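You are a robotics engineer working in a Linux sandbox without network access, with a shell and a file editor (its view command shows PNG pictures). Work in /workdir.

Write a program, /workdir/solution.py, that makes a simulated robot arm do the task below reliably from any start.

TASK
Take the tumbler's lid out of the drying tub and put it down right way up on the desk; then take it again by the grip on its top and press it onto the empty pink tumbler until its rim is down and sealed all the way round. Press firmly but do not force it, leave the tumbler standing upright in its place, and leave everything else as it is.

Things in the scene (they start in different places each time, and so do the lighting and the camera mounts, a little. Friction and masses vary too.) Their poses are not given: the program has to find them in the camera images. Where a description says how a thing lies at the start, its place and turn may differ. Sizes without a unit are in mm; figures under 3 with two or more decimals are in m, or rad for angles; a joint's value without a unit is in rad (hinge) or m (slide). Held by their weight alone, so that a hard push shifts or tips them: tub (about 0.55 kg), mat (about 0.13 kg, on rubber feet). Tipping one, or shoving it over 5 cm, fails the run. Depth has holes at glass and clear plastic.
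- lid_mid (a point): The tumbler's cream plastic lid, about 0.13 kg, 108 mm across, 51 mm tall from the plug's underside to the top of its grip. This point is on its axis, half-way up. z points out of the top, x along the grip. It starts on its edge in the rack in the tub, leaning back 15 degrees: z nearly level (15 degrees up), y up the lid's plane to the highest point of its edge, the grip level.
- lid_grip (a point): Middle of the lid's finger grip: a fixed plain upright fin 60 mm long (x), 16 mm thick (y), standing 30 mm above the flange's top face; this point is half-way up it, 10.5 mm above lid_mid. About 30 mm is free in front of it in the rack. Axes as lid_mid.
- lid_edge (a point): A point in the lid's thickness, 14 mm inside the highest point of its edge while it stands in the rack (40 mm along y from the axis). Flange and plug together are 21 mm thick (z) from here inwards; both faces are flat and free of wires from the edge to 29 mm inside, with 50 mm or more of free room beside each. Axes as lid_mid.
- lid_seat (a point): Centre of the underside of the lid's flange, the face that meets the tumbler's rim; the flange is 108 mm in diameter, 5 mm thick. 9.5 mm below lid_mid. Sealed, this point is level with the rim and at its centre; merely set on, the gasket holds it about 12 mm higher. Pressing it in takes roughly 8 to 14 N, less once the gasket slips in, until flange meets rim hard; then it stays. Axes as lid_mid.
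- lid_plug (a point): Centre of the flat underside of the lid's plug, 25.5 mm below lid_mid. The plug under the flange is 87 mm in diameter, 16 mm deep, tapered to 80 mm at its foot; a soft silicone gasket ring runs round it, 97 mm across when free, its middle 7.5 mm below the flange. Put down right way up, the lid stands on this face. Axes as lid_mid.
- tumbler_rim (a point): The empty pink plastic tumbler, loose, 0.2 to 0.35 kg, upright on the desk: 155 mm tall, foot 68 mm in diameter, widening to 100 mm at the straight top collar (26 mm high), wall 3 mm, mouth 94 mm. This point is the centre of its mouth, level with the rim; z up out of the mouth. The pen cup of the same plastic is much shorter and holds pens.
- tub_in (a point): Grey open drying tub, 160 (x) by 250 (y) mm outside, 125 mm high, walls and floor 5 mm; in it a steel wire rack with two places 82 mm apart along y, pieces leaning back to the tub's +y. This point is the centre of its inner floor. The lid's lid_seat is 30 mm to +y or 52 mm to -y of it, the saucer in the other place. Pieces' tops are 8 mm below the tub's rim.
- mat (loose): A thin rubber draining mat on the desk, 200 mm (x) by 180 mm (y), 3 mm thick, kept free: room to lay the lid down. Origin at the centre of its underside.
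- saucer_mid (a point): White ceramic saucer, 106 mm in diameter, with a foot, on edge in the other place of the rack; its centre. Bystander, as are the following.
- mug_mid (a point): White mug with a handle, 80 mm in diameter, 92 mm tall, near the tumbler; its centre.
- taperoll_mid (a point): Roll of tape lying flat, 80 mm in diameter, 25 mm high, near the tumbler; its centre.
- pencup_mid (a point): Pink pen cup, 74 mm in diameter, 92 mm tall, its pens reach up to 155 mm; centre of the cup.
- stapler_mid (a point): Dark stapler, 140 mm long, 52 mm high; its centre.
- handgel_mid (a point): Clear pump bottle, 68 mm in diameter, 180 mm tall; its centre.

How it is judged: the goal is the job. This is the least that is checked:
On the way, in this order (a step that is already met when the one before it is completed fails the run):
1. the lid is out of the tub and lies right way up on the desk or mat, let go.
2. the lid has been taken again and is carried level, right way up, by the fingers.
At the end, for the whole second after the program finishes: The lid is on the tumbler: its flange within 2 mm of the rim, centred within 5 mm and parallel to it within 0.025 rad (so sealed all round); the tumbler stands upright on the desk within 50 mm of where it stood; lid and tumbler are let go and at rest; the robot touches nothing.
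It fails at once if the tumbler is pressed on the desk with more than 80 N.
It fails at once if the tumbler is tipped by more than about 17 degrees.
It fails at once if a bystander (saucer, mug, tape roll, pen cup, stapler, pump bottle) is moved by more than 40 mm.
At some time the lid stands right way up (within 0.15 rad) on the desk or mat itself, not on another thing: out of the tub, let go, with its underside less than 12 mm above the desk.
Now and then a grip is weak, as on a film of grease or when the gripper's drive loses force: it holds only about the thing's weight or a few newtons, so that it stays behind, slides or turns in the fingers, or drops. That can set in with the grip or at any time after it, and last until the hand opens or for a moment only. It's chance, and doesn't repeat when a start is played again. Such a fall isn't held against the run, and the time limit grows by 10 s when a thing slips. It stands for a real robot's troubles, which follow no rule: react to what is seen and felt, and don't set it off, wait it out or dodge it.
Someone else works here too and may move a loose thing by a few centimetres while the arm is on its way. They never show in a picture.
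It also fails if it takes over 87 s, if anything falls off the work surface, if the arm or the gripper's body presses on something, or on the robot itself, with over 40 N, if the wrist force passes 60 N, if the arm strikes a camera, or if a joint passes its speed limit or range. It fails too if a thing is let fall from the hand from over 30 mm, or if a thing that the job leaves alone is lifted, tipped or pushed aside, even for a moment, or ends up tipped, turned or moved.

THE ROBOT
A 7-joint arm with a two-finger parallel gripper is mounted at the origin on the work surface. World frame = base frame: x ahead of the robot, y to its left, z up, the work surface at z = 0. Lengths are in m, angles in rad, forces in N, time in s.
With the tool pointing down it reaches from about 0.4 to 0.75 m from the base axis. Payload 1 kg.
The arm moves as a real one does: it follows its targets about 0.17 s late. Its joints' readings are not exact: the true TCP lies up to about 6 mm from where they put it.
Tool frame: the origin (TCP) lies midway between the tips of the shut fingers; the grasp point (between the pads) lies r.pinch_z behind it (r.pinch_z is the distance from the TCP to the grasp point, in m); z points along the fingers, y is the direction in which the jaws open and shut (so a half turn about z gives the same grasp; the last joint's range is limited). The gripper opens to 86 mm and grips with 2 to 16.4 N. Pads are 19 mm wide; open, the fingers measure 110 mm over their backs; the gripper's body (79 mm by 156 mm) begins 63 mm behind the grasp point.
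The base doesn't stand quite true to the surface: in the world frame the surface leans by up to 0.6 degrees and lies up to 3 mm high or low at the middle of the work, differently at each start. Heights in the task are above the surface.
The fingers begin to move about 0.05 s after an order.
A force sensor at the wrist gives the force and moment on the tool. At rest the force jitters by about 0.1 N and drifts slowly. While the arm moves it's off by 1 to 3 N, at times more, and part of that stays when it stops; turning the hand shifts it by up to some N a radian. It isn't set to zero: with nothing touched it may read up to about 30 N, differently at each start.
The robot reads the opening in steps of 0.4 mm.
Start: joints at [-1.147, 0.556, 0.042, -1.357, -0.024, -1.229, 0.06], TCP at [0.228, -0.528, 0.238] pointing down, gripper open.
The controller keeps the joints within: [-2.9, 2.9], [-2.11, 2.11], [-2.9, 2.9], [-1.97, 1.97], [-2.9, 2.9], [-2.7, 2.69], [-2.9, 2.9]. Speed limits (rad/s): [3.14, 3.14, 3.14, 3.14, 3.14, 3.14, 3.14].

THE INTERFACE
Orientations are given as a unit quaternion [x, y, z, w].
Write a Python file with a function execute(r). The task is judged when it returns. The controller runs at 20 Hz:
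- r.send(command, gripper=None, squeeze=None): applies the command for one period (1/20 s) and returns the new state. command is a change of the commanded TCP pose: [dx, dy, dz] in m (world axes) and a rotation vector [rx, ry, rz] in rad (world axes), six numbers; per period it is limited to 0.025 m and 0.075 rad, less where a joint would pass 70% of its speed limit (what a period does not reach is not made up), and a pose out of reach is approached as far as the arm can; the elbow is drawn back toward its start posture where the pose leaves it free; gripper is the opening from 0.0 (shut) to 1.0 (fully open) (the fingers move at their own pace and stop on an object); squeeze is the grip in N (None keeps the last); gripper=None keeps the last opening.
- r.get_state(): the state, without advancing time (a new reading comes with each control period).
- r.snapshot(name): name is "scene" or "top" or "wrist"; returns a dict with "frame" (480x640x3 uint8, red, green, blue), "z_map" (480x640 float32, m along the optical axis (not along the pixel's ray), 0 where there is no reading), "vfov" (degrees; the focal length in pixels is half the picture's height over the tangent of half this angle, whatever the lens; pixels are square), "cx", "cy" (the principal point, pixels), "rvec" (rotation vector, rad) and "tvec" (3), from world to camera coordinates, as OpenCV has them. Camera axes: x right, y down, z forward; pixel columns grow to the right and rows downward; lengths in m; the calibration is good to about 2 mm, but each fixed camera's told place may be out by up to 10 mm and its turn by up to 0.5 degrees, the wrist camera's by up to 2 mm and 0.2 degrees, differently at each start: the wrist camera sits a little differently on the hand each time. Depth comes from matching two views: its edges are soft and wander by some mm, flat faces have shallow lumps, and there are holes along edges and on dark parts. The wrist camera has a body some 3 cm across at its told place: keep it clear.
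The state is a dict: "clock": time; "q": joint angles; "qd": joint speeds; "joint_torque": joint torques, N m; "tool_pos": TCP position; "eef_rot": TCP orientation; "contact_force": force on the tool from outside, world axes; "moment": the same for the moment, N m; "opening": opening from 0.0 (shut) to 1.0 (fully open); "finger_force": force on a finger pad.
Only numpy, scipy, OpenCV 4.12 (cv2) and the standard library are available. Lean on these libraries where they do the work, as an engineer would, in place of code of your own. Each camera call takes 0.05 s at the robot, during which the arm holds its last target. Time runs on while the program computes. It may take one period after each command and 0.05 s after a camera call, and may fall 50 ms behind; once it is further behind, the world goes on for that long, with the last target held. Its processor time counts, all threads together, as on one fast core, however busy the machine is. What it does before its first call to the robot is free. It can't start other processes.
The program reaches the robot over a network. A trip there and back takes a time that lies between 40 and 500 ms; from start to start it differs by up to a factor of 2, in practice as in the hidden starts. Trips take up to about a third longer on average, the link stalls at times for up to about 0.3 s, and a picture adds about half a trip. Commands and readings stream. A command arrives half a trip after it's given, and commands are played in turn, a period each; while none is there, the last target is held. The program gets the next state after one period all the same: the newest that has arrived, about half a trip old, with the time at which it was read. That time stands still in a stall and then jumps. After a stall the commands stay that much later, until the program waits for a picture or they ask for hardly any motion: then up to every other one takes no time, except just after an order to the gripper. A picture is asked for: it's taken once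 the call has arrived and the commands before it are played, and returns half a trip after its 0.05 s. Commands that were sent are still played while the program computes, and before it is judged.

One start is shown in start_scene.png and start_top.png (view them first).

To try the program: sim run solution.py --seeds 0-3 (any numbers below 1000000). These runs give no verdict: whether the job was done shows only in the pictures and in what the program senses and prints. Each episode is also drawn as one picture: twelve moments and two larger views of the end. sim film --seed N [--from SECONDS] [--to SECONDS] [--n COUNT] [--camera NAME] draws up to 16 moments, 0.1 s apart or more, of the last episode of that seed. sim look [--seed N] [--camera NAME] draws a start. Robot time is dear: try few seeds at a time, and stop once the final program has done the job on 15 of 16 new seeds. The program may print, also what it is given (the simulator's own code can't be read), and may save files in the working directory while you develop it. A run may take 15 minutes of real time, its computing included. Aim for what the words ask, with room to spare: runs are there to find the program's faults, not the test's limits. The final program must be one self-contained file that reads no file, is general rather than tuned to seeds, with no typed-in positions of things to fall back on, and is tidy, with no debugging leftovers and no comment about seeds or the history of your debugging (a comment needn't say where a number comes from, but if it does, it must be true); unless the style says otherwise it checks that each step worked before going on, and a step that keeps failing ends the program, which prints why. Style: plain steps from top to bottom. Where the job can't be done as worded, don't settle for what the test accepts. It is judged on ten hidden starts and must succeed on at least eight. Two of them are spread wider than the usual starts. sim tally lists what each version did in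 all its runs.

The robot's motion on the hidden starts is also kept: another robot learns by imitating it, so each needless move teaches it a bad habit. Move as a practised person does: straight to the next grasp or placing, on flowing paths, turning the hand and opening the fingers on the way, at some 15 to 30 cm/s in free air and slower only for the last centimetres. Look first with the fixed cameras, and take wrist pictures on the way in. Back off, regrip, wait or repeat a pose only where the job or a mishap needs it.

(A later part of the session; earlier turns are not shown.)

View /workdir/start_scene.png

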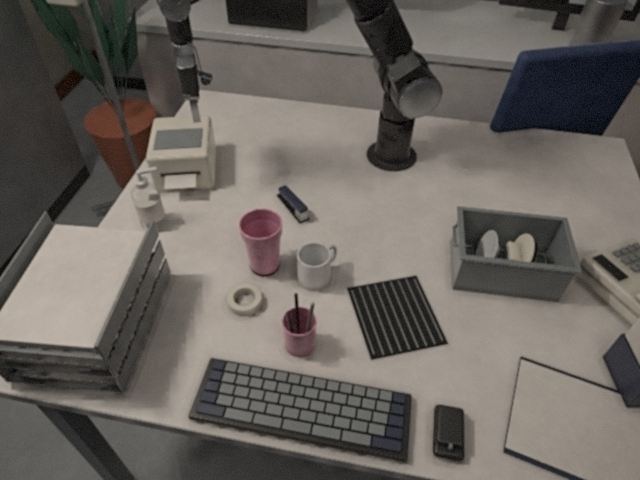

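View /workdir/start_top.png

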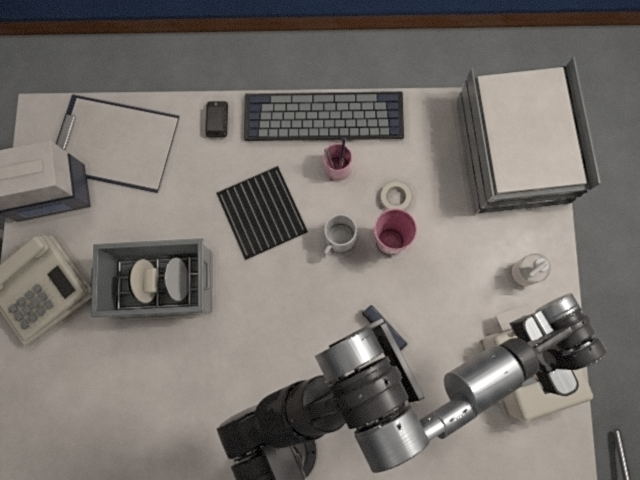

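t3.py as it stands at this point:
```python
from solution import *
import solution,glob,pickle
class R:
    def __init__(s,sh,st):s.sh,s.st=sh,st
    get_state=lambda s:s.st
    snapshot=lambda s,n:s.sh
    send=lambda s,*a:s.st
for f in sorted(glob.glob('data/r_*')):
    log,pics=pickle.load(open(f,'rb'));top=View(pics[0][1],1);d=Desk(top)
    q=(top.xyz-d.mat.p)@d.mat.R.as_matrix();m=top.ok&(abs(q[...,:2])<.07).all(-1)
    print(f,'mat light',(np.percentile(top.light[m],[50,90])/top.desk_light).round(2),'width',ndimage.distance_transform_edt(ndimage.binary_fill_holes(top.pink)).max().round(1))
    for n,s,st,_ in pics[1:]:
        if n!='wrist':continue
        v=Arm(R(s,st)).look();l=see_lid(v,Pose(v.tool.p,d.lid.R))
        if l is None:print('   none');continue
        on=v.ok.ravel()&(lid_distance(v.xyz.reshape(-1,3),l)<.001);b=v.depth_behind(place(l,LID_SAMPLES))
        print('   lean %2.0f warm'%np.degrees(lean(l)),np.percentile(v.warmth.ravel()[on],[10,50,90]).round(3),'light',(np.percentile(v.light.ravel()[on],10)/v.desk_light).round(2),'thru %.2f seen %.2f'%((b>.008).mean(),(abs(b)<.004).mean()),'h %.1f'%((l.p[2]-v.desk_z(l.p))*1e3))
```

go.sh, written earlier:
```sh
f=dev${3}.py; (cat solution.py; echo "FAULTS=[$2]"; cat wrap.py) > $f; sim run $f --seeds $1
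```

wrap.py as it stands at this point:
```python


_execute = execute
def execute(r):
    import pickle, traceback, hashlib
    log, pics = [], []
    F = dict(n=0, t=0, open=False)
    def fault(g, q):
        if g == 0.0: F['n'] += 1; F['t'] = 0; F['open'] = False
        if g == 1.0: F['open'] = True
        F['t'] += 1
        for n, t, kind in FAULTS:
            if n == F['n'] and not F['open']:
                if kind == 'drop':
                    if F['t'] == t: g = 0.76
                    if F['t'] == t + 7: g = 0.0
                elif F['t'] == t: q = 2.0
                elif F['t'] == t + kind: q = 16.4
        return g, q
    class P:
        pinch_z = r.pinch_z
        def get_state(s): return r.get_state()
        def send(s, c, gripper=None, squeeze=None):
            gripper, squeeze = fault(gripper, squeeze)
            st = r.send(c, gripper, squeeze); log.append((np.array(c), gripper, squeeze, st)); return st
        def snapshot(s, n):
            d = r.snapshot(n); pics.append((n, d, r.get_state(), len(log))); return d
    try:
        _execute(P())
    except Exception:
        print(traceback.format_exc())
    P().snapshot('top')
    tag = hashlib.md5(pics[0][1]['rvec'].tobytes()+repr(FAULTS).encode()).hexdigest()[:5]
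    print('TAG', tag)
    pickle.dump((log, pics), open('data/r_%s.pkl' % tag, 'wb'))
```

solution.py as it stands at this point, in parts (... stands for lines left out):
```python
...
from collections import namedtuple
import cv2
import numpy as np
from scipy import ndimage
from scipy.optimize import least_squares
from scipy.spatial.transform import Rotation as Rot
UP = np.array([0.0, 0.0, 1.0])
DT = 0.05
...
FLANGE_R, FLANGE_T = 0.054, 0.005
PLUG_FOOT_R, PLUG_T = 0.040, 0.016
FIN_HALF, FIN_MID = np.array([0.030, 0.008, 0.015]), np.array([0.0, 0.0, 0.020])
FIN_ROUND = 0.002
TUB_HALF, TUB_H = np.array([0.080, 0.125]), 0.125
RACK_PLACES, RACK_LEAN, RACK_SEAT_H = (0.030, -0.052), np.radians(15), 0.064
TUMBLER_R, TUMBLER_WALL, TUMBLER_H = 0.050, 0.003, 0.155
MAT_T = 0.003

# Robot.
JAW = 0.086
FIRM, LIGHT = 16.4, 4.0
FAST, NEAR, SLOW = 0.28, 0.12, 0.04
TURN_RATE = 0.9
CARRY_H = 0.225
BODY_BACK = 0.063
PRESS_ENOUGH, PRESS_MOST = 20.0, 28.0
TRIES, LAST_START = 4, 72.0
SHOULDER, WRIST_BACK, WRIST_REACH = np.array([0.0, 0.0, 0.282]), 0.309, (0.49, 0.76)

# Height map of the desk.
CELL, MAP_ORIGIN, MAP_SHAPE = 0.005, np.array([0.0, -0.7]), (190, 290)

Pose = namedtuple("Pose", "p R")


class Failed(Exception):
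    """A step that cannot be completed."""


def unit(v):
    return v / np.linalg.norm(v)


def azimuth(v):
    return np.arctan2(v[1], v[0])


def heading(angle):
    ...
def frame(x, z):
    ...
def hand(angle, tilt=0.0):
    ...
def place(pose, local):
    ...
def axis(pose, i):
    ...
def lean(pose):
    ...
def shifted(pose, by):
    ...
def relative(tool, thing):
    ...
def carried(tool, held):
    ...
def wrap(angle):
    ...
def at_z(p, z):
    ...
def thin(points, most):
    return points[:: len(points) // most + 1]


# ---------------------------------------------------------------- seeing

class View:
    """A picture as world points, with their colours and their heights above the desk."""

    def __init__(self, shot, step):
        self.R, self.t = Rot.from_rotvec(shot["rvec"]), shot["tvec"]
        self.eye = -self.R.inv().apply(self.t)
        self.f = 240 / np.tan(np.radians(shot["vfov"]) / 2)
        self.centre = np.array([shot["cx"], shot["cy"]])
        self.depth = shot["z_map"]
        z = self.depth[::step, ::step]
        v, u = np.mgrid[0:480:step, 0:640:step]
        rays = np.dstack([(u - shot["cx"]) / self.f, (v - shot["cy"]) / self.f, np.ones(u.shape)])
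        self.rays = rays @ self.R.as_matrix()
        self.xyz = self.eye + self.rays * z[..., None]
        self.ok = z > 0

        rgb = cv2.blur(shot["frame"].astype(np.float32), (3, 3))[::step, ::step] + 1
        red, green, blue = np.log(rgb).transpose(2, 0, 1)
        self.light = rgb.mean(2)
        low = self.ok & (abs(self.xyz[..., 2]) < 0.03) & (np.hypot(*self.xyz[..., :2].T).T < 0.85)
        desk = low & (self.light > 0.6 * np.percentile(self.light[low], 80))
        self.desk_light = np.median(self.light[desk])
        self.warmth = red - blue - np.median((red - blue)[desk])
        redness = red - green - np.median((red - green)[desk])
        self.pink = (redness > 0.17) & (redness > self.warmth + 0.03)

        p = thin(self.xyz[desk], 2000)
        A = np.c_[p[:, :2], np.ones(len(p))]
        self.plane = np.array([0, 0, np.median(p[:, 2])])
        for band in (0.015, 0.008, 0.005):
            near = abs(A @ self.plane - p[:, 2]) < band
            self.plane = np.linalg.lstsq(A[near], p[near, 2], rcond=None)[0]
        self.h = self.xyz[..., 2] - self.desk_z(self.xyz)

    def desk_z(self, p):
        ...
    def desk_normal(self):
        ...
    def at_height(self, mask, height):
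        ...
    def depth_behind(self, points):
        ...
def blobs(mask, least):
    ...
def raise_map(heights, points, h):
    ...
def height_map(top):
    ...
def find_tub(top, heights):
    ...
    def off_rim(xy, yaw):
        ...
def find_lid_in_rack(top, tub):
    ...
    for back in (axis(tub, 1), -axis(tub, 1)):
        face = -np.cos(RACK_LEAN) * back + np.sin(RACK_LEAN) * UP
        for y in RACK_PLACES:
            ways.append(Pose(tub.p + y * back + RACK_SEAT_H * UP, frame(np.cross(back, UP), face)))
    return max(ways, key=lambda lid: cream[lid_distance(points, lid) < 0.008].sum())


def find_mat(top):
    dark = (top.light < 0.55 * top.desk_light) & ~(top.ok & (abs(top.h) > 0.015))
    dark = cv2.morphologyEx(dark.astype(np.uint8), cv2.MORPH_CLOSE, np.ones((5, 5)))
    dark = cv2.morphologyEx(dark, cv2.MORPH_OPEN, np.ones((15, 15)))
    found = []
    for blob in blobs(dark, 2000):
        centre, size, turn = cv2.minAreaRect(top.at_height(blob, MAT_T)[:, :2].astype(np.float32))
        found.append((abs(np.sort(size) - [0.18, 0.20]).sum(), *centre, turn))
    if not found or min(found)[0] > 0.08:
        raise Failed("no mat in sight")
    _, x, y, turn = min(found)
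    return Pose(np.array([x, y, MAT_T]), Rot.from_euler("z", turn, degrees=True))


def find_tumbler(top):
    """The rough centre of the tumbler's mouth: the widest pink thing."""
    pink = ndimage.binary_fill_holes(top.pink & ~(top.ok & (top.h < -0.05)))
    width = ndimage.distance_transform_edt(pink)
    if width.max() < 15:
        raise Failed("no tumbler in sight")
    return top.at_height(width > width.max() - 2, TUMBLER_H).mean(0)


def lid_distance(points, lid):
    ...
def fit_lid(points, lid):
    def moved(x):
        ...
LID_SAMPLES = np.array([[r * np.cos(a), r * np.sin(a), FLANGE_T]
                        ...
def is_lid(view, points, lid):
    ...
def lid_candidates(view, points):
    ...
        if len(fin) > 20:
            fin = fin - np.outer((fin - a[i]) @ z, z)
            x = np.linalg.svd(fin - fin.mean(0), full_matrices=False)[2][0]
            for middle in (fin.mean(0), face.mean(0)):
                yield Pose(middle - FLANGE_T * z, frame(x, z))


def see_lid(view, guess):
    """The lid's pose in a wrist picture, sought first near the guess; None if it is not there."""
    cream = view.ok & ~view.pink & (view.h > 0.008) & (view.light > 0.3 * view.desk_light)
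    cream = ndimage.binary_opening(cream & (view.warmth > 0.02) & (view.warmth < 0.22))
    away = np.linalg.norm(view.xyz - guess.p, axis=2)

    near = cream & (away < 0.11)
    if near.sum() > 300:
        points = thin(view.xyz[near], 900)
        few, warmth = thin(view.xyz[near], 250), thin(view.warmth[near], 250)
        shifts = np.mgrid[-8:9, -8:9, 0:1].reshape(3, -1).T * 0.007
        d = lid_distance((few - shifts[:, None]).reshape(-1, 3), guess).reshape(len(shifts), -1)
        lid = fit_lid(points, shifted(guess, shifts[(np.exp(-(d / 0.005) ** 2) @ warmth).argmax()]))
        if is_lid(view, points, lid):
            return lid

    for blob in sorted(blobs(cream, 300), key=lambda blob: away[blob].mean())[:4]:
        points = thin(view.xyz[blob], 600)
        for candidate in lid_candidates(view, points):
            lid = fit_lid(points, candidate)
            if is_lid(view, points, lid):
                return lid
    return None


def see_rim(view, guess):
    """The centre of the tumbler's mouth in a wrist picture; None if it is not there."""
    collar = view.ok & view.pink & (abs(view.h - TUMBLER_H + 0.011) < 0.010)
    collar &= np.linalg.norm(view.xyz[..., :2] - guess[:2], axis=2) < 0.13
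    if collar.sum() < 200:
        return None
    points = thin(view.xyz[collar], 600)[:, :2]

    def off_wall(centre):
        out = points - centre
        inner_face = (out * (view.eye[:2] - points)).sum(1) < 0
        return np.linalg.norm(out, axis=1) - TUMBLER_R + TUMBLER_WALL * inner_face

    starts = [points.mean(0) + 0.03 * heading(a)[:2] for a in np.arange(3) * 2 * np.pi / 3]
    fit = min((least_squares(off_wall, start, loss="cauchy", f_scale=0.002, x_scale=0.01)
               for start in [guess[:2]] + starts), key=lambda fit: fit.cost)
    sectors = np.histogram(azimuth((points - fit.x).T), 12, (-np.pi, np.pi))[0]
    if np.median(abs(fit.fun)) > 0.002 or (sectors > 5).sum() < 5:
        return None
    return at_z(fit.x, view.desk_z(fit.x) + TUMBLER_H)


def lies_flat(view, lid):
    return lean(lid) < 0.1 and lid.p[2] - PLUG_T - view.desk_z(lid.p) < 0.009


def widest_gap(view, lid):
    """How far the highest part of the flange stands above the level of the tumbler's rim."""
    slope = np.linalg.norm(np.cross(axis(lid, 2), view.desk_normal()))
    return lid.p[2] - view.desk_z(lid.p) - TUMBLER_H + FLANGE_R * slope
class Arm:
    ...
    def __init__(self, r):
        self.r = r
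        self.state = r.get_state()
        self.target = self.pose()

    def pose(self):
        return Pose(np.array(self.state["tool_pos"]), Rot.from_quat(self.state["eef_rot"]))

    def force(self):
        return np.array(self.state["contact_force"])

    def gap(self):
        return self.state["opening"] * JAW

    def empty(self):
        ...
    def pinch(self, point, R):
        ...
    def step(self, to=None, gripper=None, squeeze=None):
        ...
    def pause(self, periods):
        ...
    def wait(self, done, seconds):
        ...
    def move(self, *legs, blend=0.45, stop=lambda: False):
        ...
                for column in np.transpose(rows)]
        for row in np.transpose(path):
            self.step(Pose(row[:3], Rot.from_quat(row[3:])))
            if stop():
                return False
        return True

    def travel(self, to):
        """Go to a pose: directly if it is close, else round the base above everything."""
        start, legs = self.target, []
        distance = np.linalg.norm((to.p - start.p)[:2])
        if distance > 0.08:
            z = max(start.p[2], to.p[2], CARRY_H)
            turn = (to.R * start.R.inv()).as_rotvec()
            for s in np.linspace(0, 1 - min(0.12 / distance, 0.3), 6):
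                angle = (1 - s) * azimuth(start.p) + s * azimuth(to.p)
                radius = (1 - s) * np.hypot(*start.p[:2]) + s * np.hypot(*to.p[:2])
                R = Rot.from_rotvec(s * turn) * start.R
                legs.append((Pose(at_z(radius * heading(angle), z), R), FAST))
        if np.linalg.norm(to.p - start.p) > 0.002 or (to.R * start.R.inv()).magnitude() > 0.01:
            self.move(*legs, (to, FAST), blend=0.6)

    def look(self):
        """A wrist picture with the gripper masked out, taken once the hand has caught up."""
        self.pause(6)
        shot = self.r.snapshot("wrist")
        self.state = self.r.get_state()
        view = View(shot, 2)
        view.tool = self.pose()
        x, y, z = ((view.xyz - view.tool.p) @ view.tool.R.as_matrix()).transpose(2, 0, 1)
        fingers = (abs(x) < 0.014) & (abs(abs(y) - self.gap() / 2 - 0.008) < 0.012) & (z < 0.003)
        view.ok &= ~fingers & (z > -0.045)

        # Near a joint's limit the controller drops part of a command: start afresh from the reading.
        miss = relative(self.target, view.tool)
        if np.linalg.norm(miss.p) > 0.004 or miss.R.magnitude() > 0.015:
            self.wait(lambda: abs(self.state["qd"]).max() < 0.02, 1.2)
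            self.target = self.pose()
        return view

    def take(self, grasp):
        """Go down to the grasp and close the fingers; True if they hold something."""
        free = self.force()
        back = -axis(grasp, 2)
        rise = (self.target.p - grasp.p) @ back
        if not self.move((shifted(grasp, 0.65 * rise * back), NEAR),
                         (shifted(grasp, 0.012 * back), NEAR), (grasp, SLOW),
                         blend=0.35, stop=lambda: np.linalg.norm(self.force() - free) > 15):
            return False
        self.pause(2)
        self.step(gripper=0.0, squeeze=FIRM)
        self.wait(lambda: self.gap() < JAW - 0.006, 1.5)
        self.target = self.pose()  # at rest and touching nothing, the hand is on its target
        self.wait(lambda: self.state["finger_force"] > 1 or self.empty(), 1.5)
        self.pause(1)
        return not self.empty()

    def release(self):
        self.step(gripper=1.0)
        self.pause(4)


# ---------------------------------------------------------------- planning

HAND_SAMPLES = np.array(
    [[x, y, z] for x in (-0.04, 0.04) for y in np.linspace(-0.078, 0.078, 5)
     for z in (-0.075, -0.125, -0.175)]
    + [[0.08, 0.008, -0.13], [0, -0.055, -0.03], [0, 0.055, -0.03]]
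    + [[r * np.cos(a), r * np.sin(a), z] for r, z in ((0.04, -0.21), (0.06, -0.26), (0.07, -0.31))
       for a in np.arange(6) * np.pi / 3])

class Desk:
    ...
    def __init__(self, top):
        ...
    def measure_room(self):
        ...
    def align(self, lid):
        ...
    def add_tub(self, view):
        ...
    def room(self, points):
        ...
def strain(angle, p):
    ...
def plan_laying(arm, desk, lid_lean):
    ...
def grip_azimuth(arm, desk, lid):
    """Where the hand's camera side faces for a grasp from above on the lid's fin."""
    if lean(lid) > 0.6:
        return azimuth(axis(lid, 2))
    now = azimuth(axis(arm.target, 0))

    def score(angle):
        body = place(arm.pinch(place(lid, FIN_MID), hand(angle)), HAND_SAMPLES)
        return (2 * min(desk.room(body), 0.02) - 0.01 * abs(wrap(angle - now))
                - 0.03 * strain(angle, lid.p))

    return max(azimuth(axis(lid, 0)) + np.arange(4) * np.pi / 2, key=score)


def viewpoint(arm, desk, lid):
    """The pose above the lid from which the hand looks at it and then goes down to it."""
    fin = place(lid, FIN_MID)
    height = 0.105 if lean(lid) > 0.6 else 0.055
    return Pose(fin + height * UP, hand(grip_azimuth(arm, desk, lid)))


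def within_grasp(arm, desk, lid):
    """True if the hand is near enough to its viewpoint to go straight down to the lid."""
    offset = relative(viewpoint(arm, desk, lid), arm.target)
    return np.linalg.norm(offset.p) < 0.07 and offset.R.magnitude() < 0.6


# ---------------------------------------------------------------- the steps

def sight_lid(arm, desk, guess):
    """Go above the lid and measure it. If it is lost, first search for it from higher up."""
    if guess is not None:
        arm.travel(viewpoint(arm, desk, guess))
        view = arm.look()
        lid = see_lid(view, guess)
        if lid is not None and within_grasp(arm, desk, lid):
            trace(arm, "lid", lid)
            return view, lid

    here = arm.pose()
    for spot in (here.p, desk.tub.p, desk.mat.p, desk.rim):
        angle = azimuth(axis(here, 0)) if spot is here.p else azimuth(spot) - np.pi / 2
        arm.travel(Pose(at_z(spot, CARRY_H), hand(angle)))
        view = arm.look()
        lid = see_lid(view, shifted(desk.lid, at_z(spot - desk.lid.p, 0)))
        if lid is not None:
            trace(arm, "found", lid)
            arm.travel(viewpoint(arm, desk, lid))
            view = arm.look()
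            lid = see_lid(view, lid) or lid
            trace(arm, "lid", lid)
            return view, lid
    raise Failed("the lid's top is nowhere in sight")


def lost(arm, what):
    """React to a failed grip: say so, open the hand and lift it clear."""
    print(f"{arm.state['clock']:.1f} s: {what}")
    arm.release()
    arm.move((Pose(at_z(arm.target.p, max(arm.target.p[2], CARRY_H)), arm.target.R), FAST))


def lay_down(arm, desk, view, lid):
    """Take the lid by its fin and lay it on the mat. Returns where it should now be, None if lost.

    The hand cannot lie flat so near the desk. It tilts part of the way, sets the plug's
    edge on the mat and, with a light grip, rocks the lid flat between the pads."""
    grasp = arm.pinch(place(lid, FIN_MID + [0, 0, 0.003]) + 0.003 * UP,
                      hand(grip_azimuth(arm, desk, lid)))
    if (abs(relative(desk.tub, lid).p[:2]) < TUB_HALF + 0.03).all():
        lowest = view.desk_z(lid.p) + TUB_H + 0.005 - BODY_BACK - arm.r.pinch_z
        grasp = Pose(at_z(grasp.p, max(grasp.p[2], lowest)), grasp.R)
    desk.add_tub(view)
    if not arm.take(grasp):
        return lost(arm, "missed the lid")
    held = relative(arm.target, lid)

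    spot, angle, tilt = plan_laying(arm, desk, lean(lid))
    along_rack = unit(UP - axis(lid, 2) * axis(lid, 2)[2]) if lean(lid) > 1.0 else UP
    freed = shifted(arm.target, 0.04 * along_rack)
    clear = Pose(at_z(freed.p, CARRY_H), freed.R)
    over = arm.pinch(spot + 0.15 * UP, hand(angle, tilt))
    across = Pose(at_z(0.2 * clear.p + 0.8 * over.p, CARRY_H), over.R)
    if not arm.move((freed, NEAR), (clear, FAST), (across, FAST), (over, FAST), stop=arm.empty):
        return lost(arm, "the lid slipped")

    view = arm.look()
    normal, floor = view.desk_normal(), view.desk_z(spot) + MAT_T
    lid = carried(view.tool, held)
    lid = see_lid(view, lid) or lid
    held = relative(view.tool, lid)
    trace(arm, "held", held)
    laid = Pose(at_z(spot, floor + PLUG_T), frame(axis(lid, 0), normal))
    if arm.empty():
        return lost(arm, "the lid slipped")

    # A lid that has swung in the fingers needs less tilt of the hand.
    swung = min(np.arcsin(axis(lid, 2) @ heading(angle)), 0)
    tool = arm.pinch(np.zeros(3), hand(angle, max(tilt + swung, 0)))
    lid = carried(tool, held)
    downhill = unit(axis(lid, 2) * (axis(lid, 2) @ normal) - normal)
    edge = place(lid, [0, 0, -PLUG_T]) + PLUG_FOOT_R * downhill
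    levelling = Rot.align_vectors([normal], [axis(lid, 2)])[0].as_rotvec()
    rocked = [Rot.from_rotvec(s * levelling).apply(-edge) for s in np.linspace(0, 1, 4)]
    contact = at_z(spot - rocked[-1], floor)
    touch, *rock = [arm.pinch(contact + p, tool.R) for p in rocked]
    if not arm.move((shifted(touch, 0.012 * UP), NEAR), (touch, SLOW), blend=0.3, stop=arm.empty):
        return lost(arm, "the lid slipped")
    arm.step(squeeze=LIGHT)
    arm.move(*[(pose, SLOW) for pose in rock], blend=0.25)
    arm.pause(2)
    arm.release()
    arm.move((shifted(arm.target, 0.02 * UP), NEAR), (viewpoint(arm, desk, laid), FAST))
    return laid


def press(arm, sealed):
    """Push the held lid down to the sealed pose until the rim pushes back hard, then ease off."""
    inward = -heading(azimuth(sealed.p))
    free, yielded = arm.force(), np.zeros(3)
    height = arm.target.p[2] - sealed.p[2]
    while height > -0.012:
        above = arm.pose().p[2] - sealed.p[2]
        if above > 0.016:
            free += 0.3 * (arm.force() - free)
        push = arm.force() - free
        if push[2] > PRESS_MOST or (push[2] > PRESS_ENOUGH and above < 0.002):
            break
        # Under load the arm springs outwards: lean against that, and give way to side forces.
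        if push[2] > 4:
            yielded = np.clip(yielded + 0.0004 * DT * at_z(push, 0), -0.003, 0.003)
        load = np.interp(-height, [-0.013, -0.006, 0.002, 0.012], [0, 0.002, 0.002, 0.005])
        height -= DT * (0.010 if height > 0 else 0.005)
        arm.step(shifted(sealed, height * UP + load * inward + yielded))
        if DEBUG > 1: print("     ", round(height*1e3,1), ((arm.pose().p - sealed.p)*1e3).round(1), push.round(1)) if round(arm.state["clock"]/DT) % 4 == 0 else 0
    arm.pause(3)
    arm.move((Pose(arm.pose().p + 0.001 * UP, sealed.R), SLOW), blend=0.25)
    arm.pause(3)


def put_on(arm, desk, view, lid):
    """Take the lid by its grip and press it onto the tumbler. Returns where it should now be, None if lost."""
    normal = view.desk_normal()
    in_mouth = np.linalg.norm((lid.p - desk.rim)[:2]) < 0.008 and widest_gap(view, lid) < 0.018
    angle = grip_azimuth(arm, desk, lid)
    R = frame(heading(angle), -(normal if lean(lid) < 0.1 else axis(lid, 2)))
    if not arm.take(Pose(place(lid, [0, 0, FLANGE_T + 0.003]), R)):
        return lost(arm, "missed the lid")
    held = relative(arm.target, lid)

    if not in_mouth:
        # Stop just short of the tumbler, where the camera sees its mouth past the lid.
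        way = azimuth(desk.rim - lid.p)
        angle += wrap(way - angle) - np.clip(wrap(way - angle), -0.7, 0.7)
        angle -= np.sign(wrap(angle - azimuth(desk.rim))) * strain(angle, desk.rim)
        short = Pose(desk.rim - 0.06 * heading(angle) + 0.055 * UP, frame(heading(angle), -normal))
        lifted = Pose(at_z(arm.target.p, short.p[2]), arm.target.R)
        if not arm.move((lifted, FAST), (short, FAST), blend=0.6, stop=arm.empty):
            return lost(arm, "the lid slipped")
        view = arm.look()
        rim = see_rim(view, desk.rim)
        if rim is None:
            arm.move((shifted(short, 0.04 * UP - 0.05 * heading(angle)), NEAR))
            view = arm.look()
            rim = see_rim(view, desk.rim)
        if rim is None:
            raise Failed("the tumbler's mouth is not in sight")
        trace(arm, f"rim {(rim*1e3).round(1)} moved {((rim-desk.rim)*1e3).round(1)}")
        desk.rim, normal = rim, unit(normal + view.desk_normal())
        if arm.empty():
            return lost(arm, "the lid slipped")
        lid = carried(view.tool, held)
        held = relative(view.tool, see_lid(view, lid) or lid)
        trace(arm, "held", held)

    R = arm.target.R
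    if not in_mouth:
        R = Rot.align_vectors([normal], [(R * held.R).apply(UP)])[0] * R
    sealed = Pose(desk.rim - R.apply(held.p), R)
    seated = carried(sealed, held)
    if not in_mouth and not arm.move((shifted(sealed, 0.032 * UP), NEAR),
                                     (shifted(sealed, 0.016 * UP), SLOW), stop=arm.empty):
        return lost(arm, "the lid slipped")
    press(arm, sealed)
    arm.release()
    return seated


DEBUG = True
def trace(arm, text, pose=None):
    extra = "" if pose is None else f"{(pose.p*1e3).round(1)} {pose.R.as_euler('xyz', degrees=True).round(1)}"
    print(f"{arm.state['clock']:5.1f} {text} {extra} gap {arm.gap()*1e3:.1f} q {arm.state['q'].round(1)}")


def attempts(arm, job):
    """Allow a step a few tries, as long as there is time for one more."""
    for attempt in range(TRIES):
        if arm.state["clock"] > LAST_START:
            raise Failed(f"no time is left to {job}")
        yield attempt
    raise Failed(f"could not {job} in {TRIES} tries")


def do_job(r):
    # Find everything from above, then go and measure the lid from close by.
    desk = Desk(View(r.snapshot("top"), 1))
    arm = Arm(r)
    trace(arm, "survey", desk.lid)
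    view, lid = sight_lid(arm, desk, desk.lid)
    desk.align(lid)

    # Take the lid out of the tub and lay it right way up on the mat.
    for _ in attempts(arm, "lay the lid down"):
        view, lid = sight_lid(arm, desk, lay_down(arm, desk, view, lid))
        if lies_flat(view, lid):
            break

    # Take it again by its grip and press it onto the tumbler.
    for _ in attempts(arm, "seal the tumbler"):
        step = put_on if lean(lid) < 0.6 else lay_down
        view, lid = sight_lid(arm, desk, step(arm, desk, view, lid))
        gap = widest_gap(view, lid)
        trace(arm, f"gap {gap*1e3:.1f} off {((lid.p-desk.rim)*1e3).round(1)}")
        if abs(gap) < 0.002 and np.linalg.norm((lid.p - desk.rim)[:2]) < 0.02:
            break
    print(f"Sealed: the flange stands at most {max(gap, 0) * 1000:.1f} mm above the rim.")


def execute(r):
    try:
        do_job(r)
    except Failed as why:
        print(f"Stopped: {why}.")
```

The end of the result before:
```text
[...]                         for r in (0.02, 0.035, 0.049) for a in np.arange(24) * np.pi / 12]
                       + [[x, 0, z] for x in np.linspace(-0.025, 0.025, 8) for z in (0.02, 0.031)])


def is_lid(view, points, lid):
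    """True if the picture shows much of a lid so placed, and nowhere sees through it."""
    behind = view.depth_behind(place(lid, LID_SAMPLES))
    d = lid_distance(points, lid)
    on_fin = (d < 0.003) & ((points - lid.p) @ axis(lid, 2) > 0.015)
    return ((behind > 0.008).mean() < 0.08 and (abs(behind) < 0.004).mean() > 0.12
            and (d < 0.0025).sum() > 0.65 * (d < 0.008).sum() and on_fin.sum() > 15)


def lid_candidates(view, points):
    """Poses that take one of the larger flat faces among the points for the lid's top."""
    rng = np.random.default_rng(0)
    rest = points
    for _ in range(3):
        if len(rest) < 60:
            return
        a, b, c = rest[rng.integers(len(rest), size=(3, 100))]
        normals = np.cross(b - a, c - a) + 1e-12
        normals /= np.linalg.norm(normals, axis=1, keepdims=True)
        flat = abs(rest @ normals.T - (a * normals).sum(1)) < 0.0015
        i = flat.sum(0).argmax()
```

```bash
cd /workdir; python3 - <<'E'
import re
s=open('solution.py').read()
def sub(a,b):
    global s
    assert a in s,a
    s=s.replace(a,b)
def between(a,b,new):
    global s
    i=s.index(a);j=s.index(b,i) if b else len(s);s=s[:i]+new+s[j:]

between('# Robot.','Pose = named','''# Robot.
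JAW = 0.086                           # full opening
BODY_BACK = 0.063                     # from the grasp point to the gripper's body
WRIST_BACK = 0.309                    # from the TCP to the wrist
SHOULDER = np.array([0.0, 0.0, 0.282])
WRIST_REACH = (0.49, 0.76)            # comfortable distances from shoulder to wrist

# Ways of working.
FIRM, LIGHT = 16.4, 4.0               # grip, N
FAST, NEAR, SLOW = 0.28, 0.15, 0.04   # m/s
TURN_RATE = 0.9                       # rad/s
CARRY_H = 0.225                       # TCP height at which a hanging lid clears the things
PRESS_ENOUGH, PRESS_MOST = 20.0, 28.0  # N: once the lid is down, and in any case
ON_EDGE = 0.6                         # a lid that leans more than this has to be laid flat
TRIES, LAST_START = 4, 72.0           # tries per step, and the time after which none begins

# Height map of the desk.
CELL, MAP_ORIGIN, MAP_SHAPE = 0.005, np.array([0.0, -0.7]), (190, 290)

''')
sub('def unit(v)','# ---------------------------------------------------------------- geometry\n\ndef unit(v)')
s=s.replace("lean(lid) > 0.6","lean(lid) > ON_EDGE")
sub("(np.hypot(*self.xyz[..., :2].T).T < 0.85)","(np.linalg.norm(self.xyz, axis=2) < 0.85)")
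sub('''    """A picture as world points, with their colours and their heights above the desk."""''','''    """A picture as world points, with their heights and colours relative to the desk."""''')

between('def find_mat','def find_tumbler','''def find_mat(top):
    """The flat dark patch that is nearest to the mat in size."""
    flat = ~(top.ok & (abs(top.h) > 0.015))
    found = []
    for darkness in (0.42, 0.55, 0.68):
        dark = (flat & (top.light < darkness * top.desk_light)).astype(np.uint8)
        dark = cv2.morphologyEx(dark, cv2.MORPH_CLOSE, np.ones((5, 5)))
        dark = cv2.morphologyEx(dark, cv2.MORPH_OPEN, np.ones((15, 15)))
        for blob in blobs(dark, 2000):
            xy = top.at_height(blob, MAT_T)[:, :2].astype(np.float32)
            centre, size, turn = cv2.minAreaRect(xy)
            found.append((abs(np.sort(size) - MAT_SIZE).sum(), *centre, turn))
    if not found or min(found)[0] > 0.08:
        raise Failed("no mat in sight")
    _, x, y, turn = min(found)
    return Pose(np.array([x, y, MAT_T]), Rot.from_euler("z", turn, degrees=True))


''')
sub("MAT_T = 0.003","MAT_SIZE, MAT_T = (0.180, 0.200), 0.003")

between('def see_lid','def see_rim','''def slide_onto(points, warmth, lid):
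    """The lid moved sideways to where it covers most points, the warmer ones counting more."""
    shifts = np.mgrid[-8:9, -8:9, 0:1].reshape(3, -1).T * 0.007
    d = lid_distance((points - shifts[:, None]).reshape(-1, 3), lid).reshape(len(shifts), -1)
    return shifted(lid, shifts[(np.exp(-(d / 0.005) ** 2) @ np.maximum(warmth, 0.01)).argmax()])


def see_lid(view, guess):
    """The lid's pose in a wrist picture, sought first near the guess; None if it is not there."""
    pale = view.ok & ~view.pink & (view.h > 0.008) & (view.light > 0.3 * view.desk_light)
    away = np.linalg.norm(view.xyz - guess.p, axis=2)
    # Cream is a little warmer than the desk; in odd light the shape alone has to tell.
    masks = [ndimage.binary_opening(pale & (view.warmth > least) & (view.warmth < 0.22))
             for least in (0.02, -0.03)]

    for near in (mask & (away < 0.11) for mask in masks):
        if near.sum() > 1000:
            points = thin(view.xyz[near], 900)
            start = slide_onto(thin(view.xyz[near], 250), thin(view.warmth[near], 250), guess)
            lid = fit_lid(points, start)
            if is_lid(view, points, lid):
                return lid

    for mask in masks:
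        for blob in sorted(blobs(mask, 300), key=lambda blob: away[blob].mean())[:4]:
            points = thin(view.xyz[blob], 600)
            for candidate in lid_candidates(view, points):
                lid = fit_lid(points, candidate)
                if is_lid(view, points, lid):
                    return lid
    return None


''')
sub("view.desk_z(lid.p) < 0.009","view.desk_z(lid.p) < MAT_T + 0.002")
sub('''def lies_flat(view, lid):
''','''def lies_flat(view, lid):
    """True if the lid stands right way up on the desk or the mat."""
''')
s=re.sub(r'\n *trace\(arm.*','',s)
sub("HAND_SAMPLES = np","# Points on the gripper's body, the camera, the open fingers and the wrist, in the tool frame.\nHAND_SAMPLES = np")

between('def sight_lid',None,'''def sight_lid(arm, desk, guess):
    """Go above the lid and measure it. If it is lost, first search for it from higher up."""
    if guess is not None:
        arm.travel(viewpoint(arm, desk, guess))
        view = arm.look()
        lid = see_lid(view, guess)
        if lid is not None and within_grasp(arm, desk, lid):
            return view, lid

    here = arm.pose()
    lookouts = [(here.p, azimuth(axis(here, 0)))]
    lookouts += [(p, azimuth(p) - np.pi / 2) for p in (desk.mat.p, desk.tub.p, desk.rim)]
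    for spot, angle in lookouts:
        arm.travel(Pose(at_z(spot, CARRY_H), hand(angle)))
        lid = see_lid(arm.look(), Pose(at_z(spot, desk.lid.p[2]), desk.lid.R))
        if lid is not None:
            arm.travel(viewpoint(arm, desk, lid))
            view = arm.look()
            return view, see_lid(view, lid) or lid
    raise Failed("the lid's top is nowhere in sight; it may lie upside down")


def see_held(view, held):
    """The lid's pose in the hand, measured anew: it may have slid or turned."""
    lid = see_lid(view, carried(view.tool, held))
    return held if lid is None else relative(view.tool, lid)


def take_from_rack(arm, desk, view, lid):
    """Pinch the ends of the fin from above. Returns the lid's pose in the hand."""
    grasp = arm.pinch(place(lid, FIN_MID + [0, 0, 0.003]) + 0.003 * UP,
                      hand(grip_azimuth(arm, desk, lid)))
    if (abs(relative(desk.tub, lid).p[:2]) < TUB_HALF + 0.03).all():
        # The gripper's body is too wide for the tub and has to stay above its rim.
        lowest = view.desk_z(lid.p) + TUB_H + 0.005 - BODY_BACK - arm.r.pinch_z
        grasp = Pose(at_z(grasp.p, max(grasp.p[2], lowest)), grasp.R)
    arm.take(grasp)
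    return relative(arm.target, lid)


def lay_down(arm, desk, view, lid):
    """Take the lid out and lay it on the mat. Returns where it should now be.

    The hand cannot lie flat so near the desk. It tilts part of the way, sets the plug's
    edge on the mat and, with a light grip, rocks the lid flat between the pads."""
    desk.add_tub(view)
    held = take_from_rack(arm, desk, view, lid)
    spot, angle, tilt = plan_laying(arm, desk, lean(lid))

    # Draw the lid out along its own plane, and tilt the hand on the way to the mat.
    out = unit(UP - axis(lid, 2) * axis(lid, 2)[2]) if lean(lid) > 1.0 else UP
    freed = shifted(arm.target, 0.04 * out)
    clear = Pose(at_z(freed.p, CARRY_H), freed.R)
    over = arm.pinch(spot + 0.15 * UP, hand(angle, tilt))
    across = Pose(at_z(0.2 * clear.p + 0.8 * over.p, CARRY_H), over.R)
    arm.carry((freed, NEAR), (clear, FAST), (across, FAST), (over, FAST))
    view = arm.look()
    arm.check_hold()
    held = see_held(view, held)
    normal, floor = view.desk_normal(), view.desk_z(spot) + MAT_T

    # A lid that has swung past level in the fingers needs less tilt of the hand.
    swung = min(np.arcsin(axis(carried(view.tool, held), 2) @ heading(angle)), 0)
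    R = hand(angle, max(tilt + swung, 0))

    # The grasp point follows an arc about the lowest point of the plug's foot.
    lid = carried(arm.pinch(np.zeros(3), R), held)
    downhill = unit(axis(lid, 2) * (axis(lid, 2) @ normal) - normal)
    edge = place(lid, [0, 0, -PLUG_T]) + PLUG_FOOT_R * downhill
    levelling = Rot.align_vectors([normal], [axis(lid, 2)])[0].as_rotvec()
    arc = [Rot.from_rotvec(s * levelling).apply(-edge) for s in np.linspace(0, 1, 4)]
    touch, *rock = [arm.pinch(at_z(spot - arc[-1], floor) + p, R) for p in arc]
    arm.carry((shifted(touch, 0.012 * UP), NEAR), (touch, SLOW), blend=0.3)
    arm.step(squeeze=LIGHT)
    arm.move(*[(pose, SLOW) for pose in rock], blend=0.25)
    arm.pause(2)
    arm.release()

    laid = Pose(at_z(spot, floor + PLUG_T), frame(axis(lid, 0), normal))
    arm.move((shifted(arm.target, 0.02 * UP), NEAR), (viewpoint(arm, desk, laid), FAST))
    return laid


def carry_to_tumbler(arm, desk, held, normal):
    """Carry the lid level to just above the mouth. Returns the hand's pose for a sealed lid."""
    # Stop just short of the tumbler, camera first, to see its mouth past the lid.
    way = azimuth(desk.rim - arm.target.p)
    angle = way + np.clip(wrap(azimuth(axis(arm.target, 0)) - way), -0.7, 0.7)
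    angle -= np.sign(wrap(angle - azimuth(desk.rim))) * strain(angle, desk.rim)
    short = Pose(desk.rim - 0.07 * heading(angle) + 0.055 * UP, frame(heading(angle), -normal))
    lifted = Pose(at_z(arm.target.p, short.p[2]), arm.target.R)
    arm.carry((lifted, FAST), (short, FAST), blend=0.6)
    view = arm.look()
    arm.check_hold()
    rim = see_rim(view, desk.rim)
    if rim is None:
        arm.carry((shifted(short, 0.05 * UP - 0.05 * heading(angle)), NEAR))
        view = arm.look()
        rim = see_rim(view, desk.rim)
    if rim is None:
        raise Failed("the tumbler's mouth is not in sight")
    report(arm, f"the tumbler is {np.linalg.norm((rim - desk.rim)[:2]) * 1000:.0f} mm"
                " from where it was first seen")
    desk.rim = rim

    held = see_held(view, held)
    top = axis(carried(view.tool, held), 2)
    R = Rot.align_vectors([normal + view.desk_normal()], [top])[0] * view.tool.R
    sealed = Pose(rim - R.apply(held.p), R)
    arm.carry((shifted(sealed, 0.032 * UP), NEAR), (shifted(sealed, 0.016 * UP), SLOW))
    return sealed


def press(arm, sealed):
    """Push the held lid down to the sealed pose until the rim pushes back hard, then ease off."""
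    inward, yielded = -heading(azimuth(sealed.p)), np.zeros(3)
    height = arm.target.p[2] - sealed.p[2]
    while height > -0.012:
        push = arm.push()
        down = arm.pose().p[2] - sealed.p[2] < 0.002
        if push[2] > (PRESS_ENOUGH if down else PRESS_MOST):
            break
        # Under load the arm springs outwards: lean against that, and give way to side forces.
        leaning = np.interp(-height, [-0.013, -0.006, 0.002, 0.012], [0, 0.002, 0.002, 0.005])
        if push[2] > 4:
            yielded = np.clip(yielded + 0.0004 * DT * at_z(push, 0), -0.003, 0.003)
        height -= DT * (0.010 if height > 0 else 0.005)
        arm.step(shifted(sealed, height * UP + leaning * inward + yielded))
    arm.pause(3)
    arm.move((Pose(arm.pose().p + 0.001 * UP, sealed.R), SLOW), blend=0.25)
    arm.pause(3)


def put_on(arm, desk, view, lid):
    """Take the lid by its grip and press it onto the tumbler. Returns where it should now be."""
    normal = view.desk_normal()
    in_mouth = np.linalg.norm((lid.p - desk.rim)[:2]) < 0.008 and widest_gap(view, lid) < 0.018
    up = normal if in_mouth or lean(lid) < 0.1 else axis(lid, 2)
    arm.take(Pose(place(lid, [0, 0, FLANGE_T + 0.003]),
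                  frame(heading(grip_azimuth(arm, desk, lid)), -up)))
    if in_mouth:
        sealed = shifted(arm.target, (desk.rim[2] - lid.p[2]) * UP)
    else:
        sealed = carry_to_tumbler(arm, desk, relative(arm.target, lid), normal)
    press(arm, sealed)
    fin = arm.target.R.apply([0, 1, 0])
    arm.release()
    return Pose(desk.rim, frame(fin, normal))


def perform(step, arm, desk, view, lid):
    """Do a step and look at the lid afterwards. After a failed grip, find the lid again."""
    try:
        expected = step(arm, desk, view, lid)
    except LostGrip as what:
        report(arm, what)
        arm.release()
        arm.move((Pose(at_z(arm.target.p, max(arm.target.p[2], CARRY_H)), arm.target.R), FAST))
        expected = None
    return sight_lid(arm, desk, expected)


def attempts(arm, job):
    """Allow a step a few tries, as long as there is time for one more."""
    for attempt in range(TRIES):
        if arm.state["clock"] > LAST_START:
            raise Failed(f"no time is left to {job}")
        yield attempt
    raise Failed(f"could not {job} in {TRIES} tries")


def report(arm, text):
    print(f"{arm.state['clock']:4.1f} s: {text}")


def do_job(r):
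    # Find everything from above, then go and measure the lid from close by.
    desk = Desk(View(r.snapshot("top"), 1))
    arm = Arm(r)
    view, lid = sight_lid(arm, desk, desk.lid)
    report(arm, f"the lid is {np.linalg.norm((lid.p - desk.lid.p)[:2]) * 1000:.0f} mm"
                " from where it was first seen")
    desk.align(lid)

    # Take the lid out of the tub and lay it right way up on the mat.
    for _ in attempts(arm, "lay the lid down"):
        view, lid = perform(lay_down, arm, desk, view, lid)
        if lies_flat(view, lid):
            break
    report(arm, "the lid lies right way up")

    # Take it again by its grip and press it onto the tumbler.
    for _ in attempts(arm, "seal the tumbler"):
        view, lid = perform(lay_down if lean(lid) > ON_EDGE else put_on, arm, desk, view, lid)
        gap = widest_gap(view, lid)
        if -0.003 < gap < 0.0016 and np.linalg.norm((lid.p - desk.rim)[:2]) < 0.02:
            break
    report(arm, f"sealed; the widest gap between flange and rim measures {gap * 1000:.1f} mm")


def execute(r):
    try:
        do_job(r)
    except Failed as why:
        print(f"Stopped: {why}.")
''')
sub('''    """A step that cannot be completed."""
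''','''    """A step that cannot be completed."""


class LostGrip(Exception):
    """The fingers missed the lid or lost it."""
''')
between('    def force(self)','    def pinch','''    def push(self):
        """The force on the tool, beyond what it read when it last rested in free air."""
        return np.array(self.state["contact_force"]) - self.unloaded

    def gap(self):
        return self.state["opening"] * JAW

    def empty(self):
        return self.gap() < 0.010

    def check_hold(self):
        if self.empty():
            raise LostGrip("the lid is not between the fingers")

''')
sub('''        self.target = self.pose()

    def pose''','''        self.target = self.pose()
        self.unloaded = np.array(self.state["contact_force"])

    def pose''')
sub('''        view = View(shot, 2)
''','''        self.unloaded = np.array(self.state["contact_force"])
        view = View(shot, 2)
''')
sub('''    def travel(self''','''    def carry(self, *legs, blend=0.45):
        self.move(*legs, blend=blend, stop=self.empty)
        self.check_hold()

    def travel(self''')
between('    def take(self','    def release','''    def take(self, grasp):
        """Go down to the grasp and close the fingers on the lid."""
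        back = -axis(grasp, 2)
        rise = (self.target.p - grasp.p) @ back
        if not self.move((shifted(grasp, 0.65 * rise * back), NEAR),
                         (shifted(grasp, 0.012 * back), NEAR), (grasp, SLOW),
                         blend=0.35, stop=lambda: np.linalg.norm(self.push()) > 15):
            raise LostGrip("the hand met something on its way to the lid")
        self.pause(2)
        self.step(gripper=0.0, squeeze=FIRM)
        self.wait(lambda: self.gap() < JAW - 0.006, 1.5)
        self.target = self.pose()  # at rest and touching nothing, the hand is on its target
        self.wait(lambda: self.state["finger_force"] > 1 or self.empty(), 1.5)
        self.pause(1)
        self.check_hold()

''')
sub("# Near a joint's limit the controller drops part of a command: start afresh from the reading.","# The controller drops what it cannot reach: then start afresh from the reading.")
open('solution.py','w').write(s)
w=open('wrap.py').read()
w=w.replace("_execute = execute","""if 'SHIFT' in FAULTS:
    FAULTS.remove('SHIFT'); _ft, _fl, _pr = find_tumbler, find_lid_in_rack, press
    find_tumbler = lambda t: _ft(t) + SH
    find_lid_in_rack = lambda *a: shifted(_fl(*a), np.array(SH) * [-1, 1, 0])
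    def press(arm, sealed, n=[0]):
        global PRESS_MOST
        PRESS_MOST = 28.0 if n[0] or SH[0] else 1.5; n[0] += 1; _pr(arm, sealed)
_execute = execute""")
open('wrap.py','w').write(w)
E
python3 -m pyflakes solution.py 2>&1|head; awk 'length>100' solution.py; grep -n "DEBUG\|trace" solution.py; python3 t3.py | grep -c none; python3 t3.py | grep -B1 none | head -30
bash go.sh 13-13 "'SHIFT'];SH=[0,-.045,0" a; bash go.sh 14-14 "'SHIFT'];SH=[.03,.035,0" b;  bash go.sh 15-15 "(1,30,'drop'),(3,27,'drop')" c
```

```text
7
   lean 75 warm [0.054 0.064 0.077] light 0.51 thru 0.00 seen 0.48 h 63.7
   none
--
   lean  0 warm [0.04  0.046 0.078] light 0.78 thru 0.00 seen 0.72 h 19.1
   none
   none
   none
   none
   none
--
   lean 74 warm [0.061 0.068 0.082] light 0.57 thru 0.00 seen 0.49 h 64.4
   none
seed 13: ran (32.99 s, 0.52 s of it while the program computed)
  peaks (forces smoothed over 0.04 s; joint_speed as a share of its limit): {'wrist_N': 24.6, 'joint_speed': 0.3}
  printed:
     5.3 s: the lid is 36 mm from where it was first seen
    15.6 s: the lid lies right way up
    20.1 s: the tumbler is 34 mm from where it was first seen
    31.3 s: sealed; the widest gap between flange and rim measures 0.6 mm
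    TAG 27388
seed 13 drawn, picture: /workdir/pics/film_26_13.png
1 run
seed 14: ran (28.15 s, 0.24 s of it while the program computed)
  peaks (forces smoothed over 0.04 s; joint_speed as a share of its limit): {'wrist_N': 24.29, 'joint_speed': 0.34}
  printed:
     5.0 s: the lid is 63 mm from where it was first seen
    14.9 s: the lid lies right way up
    19.1 s: the tumbler is 57 mm from where it was first seen
    26.4 s: sealed; the widest gap between flange and rim measures 0.6 mm
    TAG 28ff3
seed 14 drawn, picture: /workdir/pics/film_27_14.png
1 run
seed 15: ran (45.64 s, 0.61 s of it while the program computed)
  peaks (forces smoothed over 0.04 s; joint_speed as a share of its limit): {'wrist_N': 23.29, 'joint_speed': 0.47}
  printed:
     4.9 s: the lid is 13 mm from where it was first seen
     8.9 s: the lid is not between the fingers
    23.0 s: the lid lies right way up
    26.4 s: the lid is not between the fingers
    36.8 s: the tumbler is 8 mm from where it was first seen
    44.0 s: sealed; the widest gap between flange and rim measures -0.4 mm
    TAG cdc10
seed 15 drawn, picture: /workdir/pics/film_28_15.png
1 run
```

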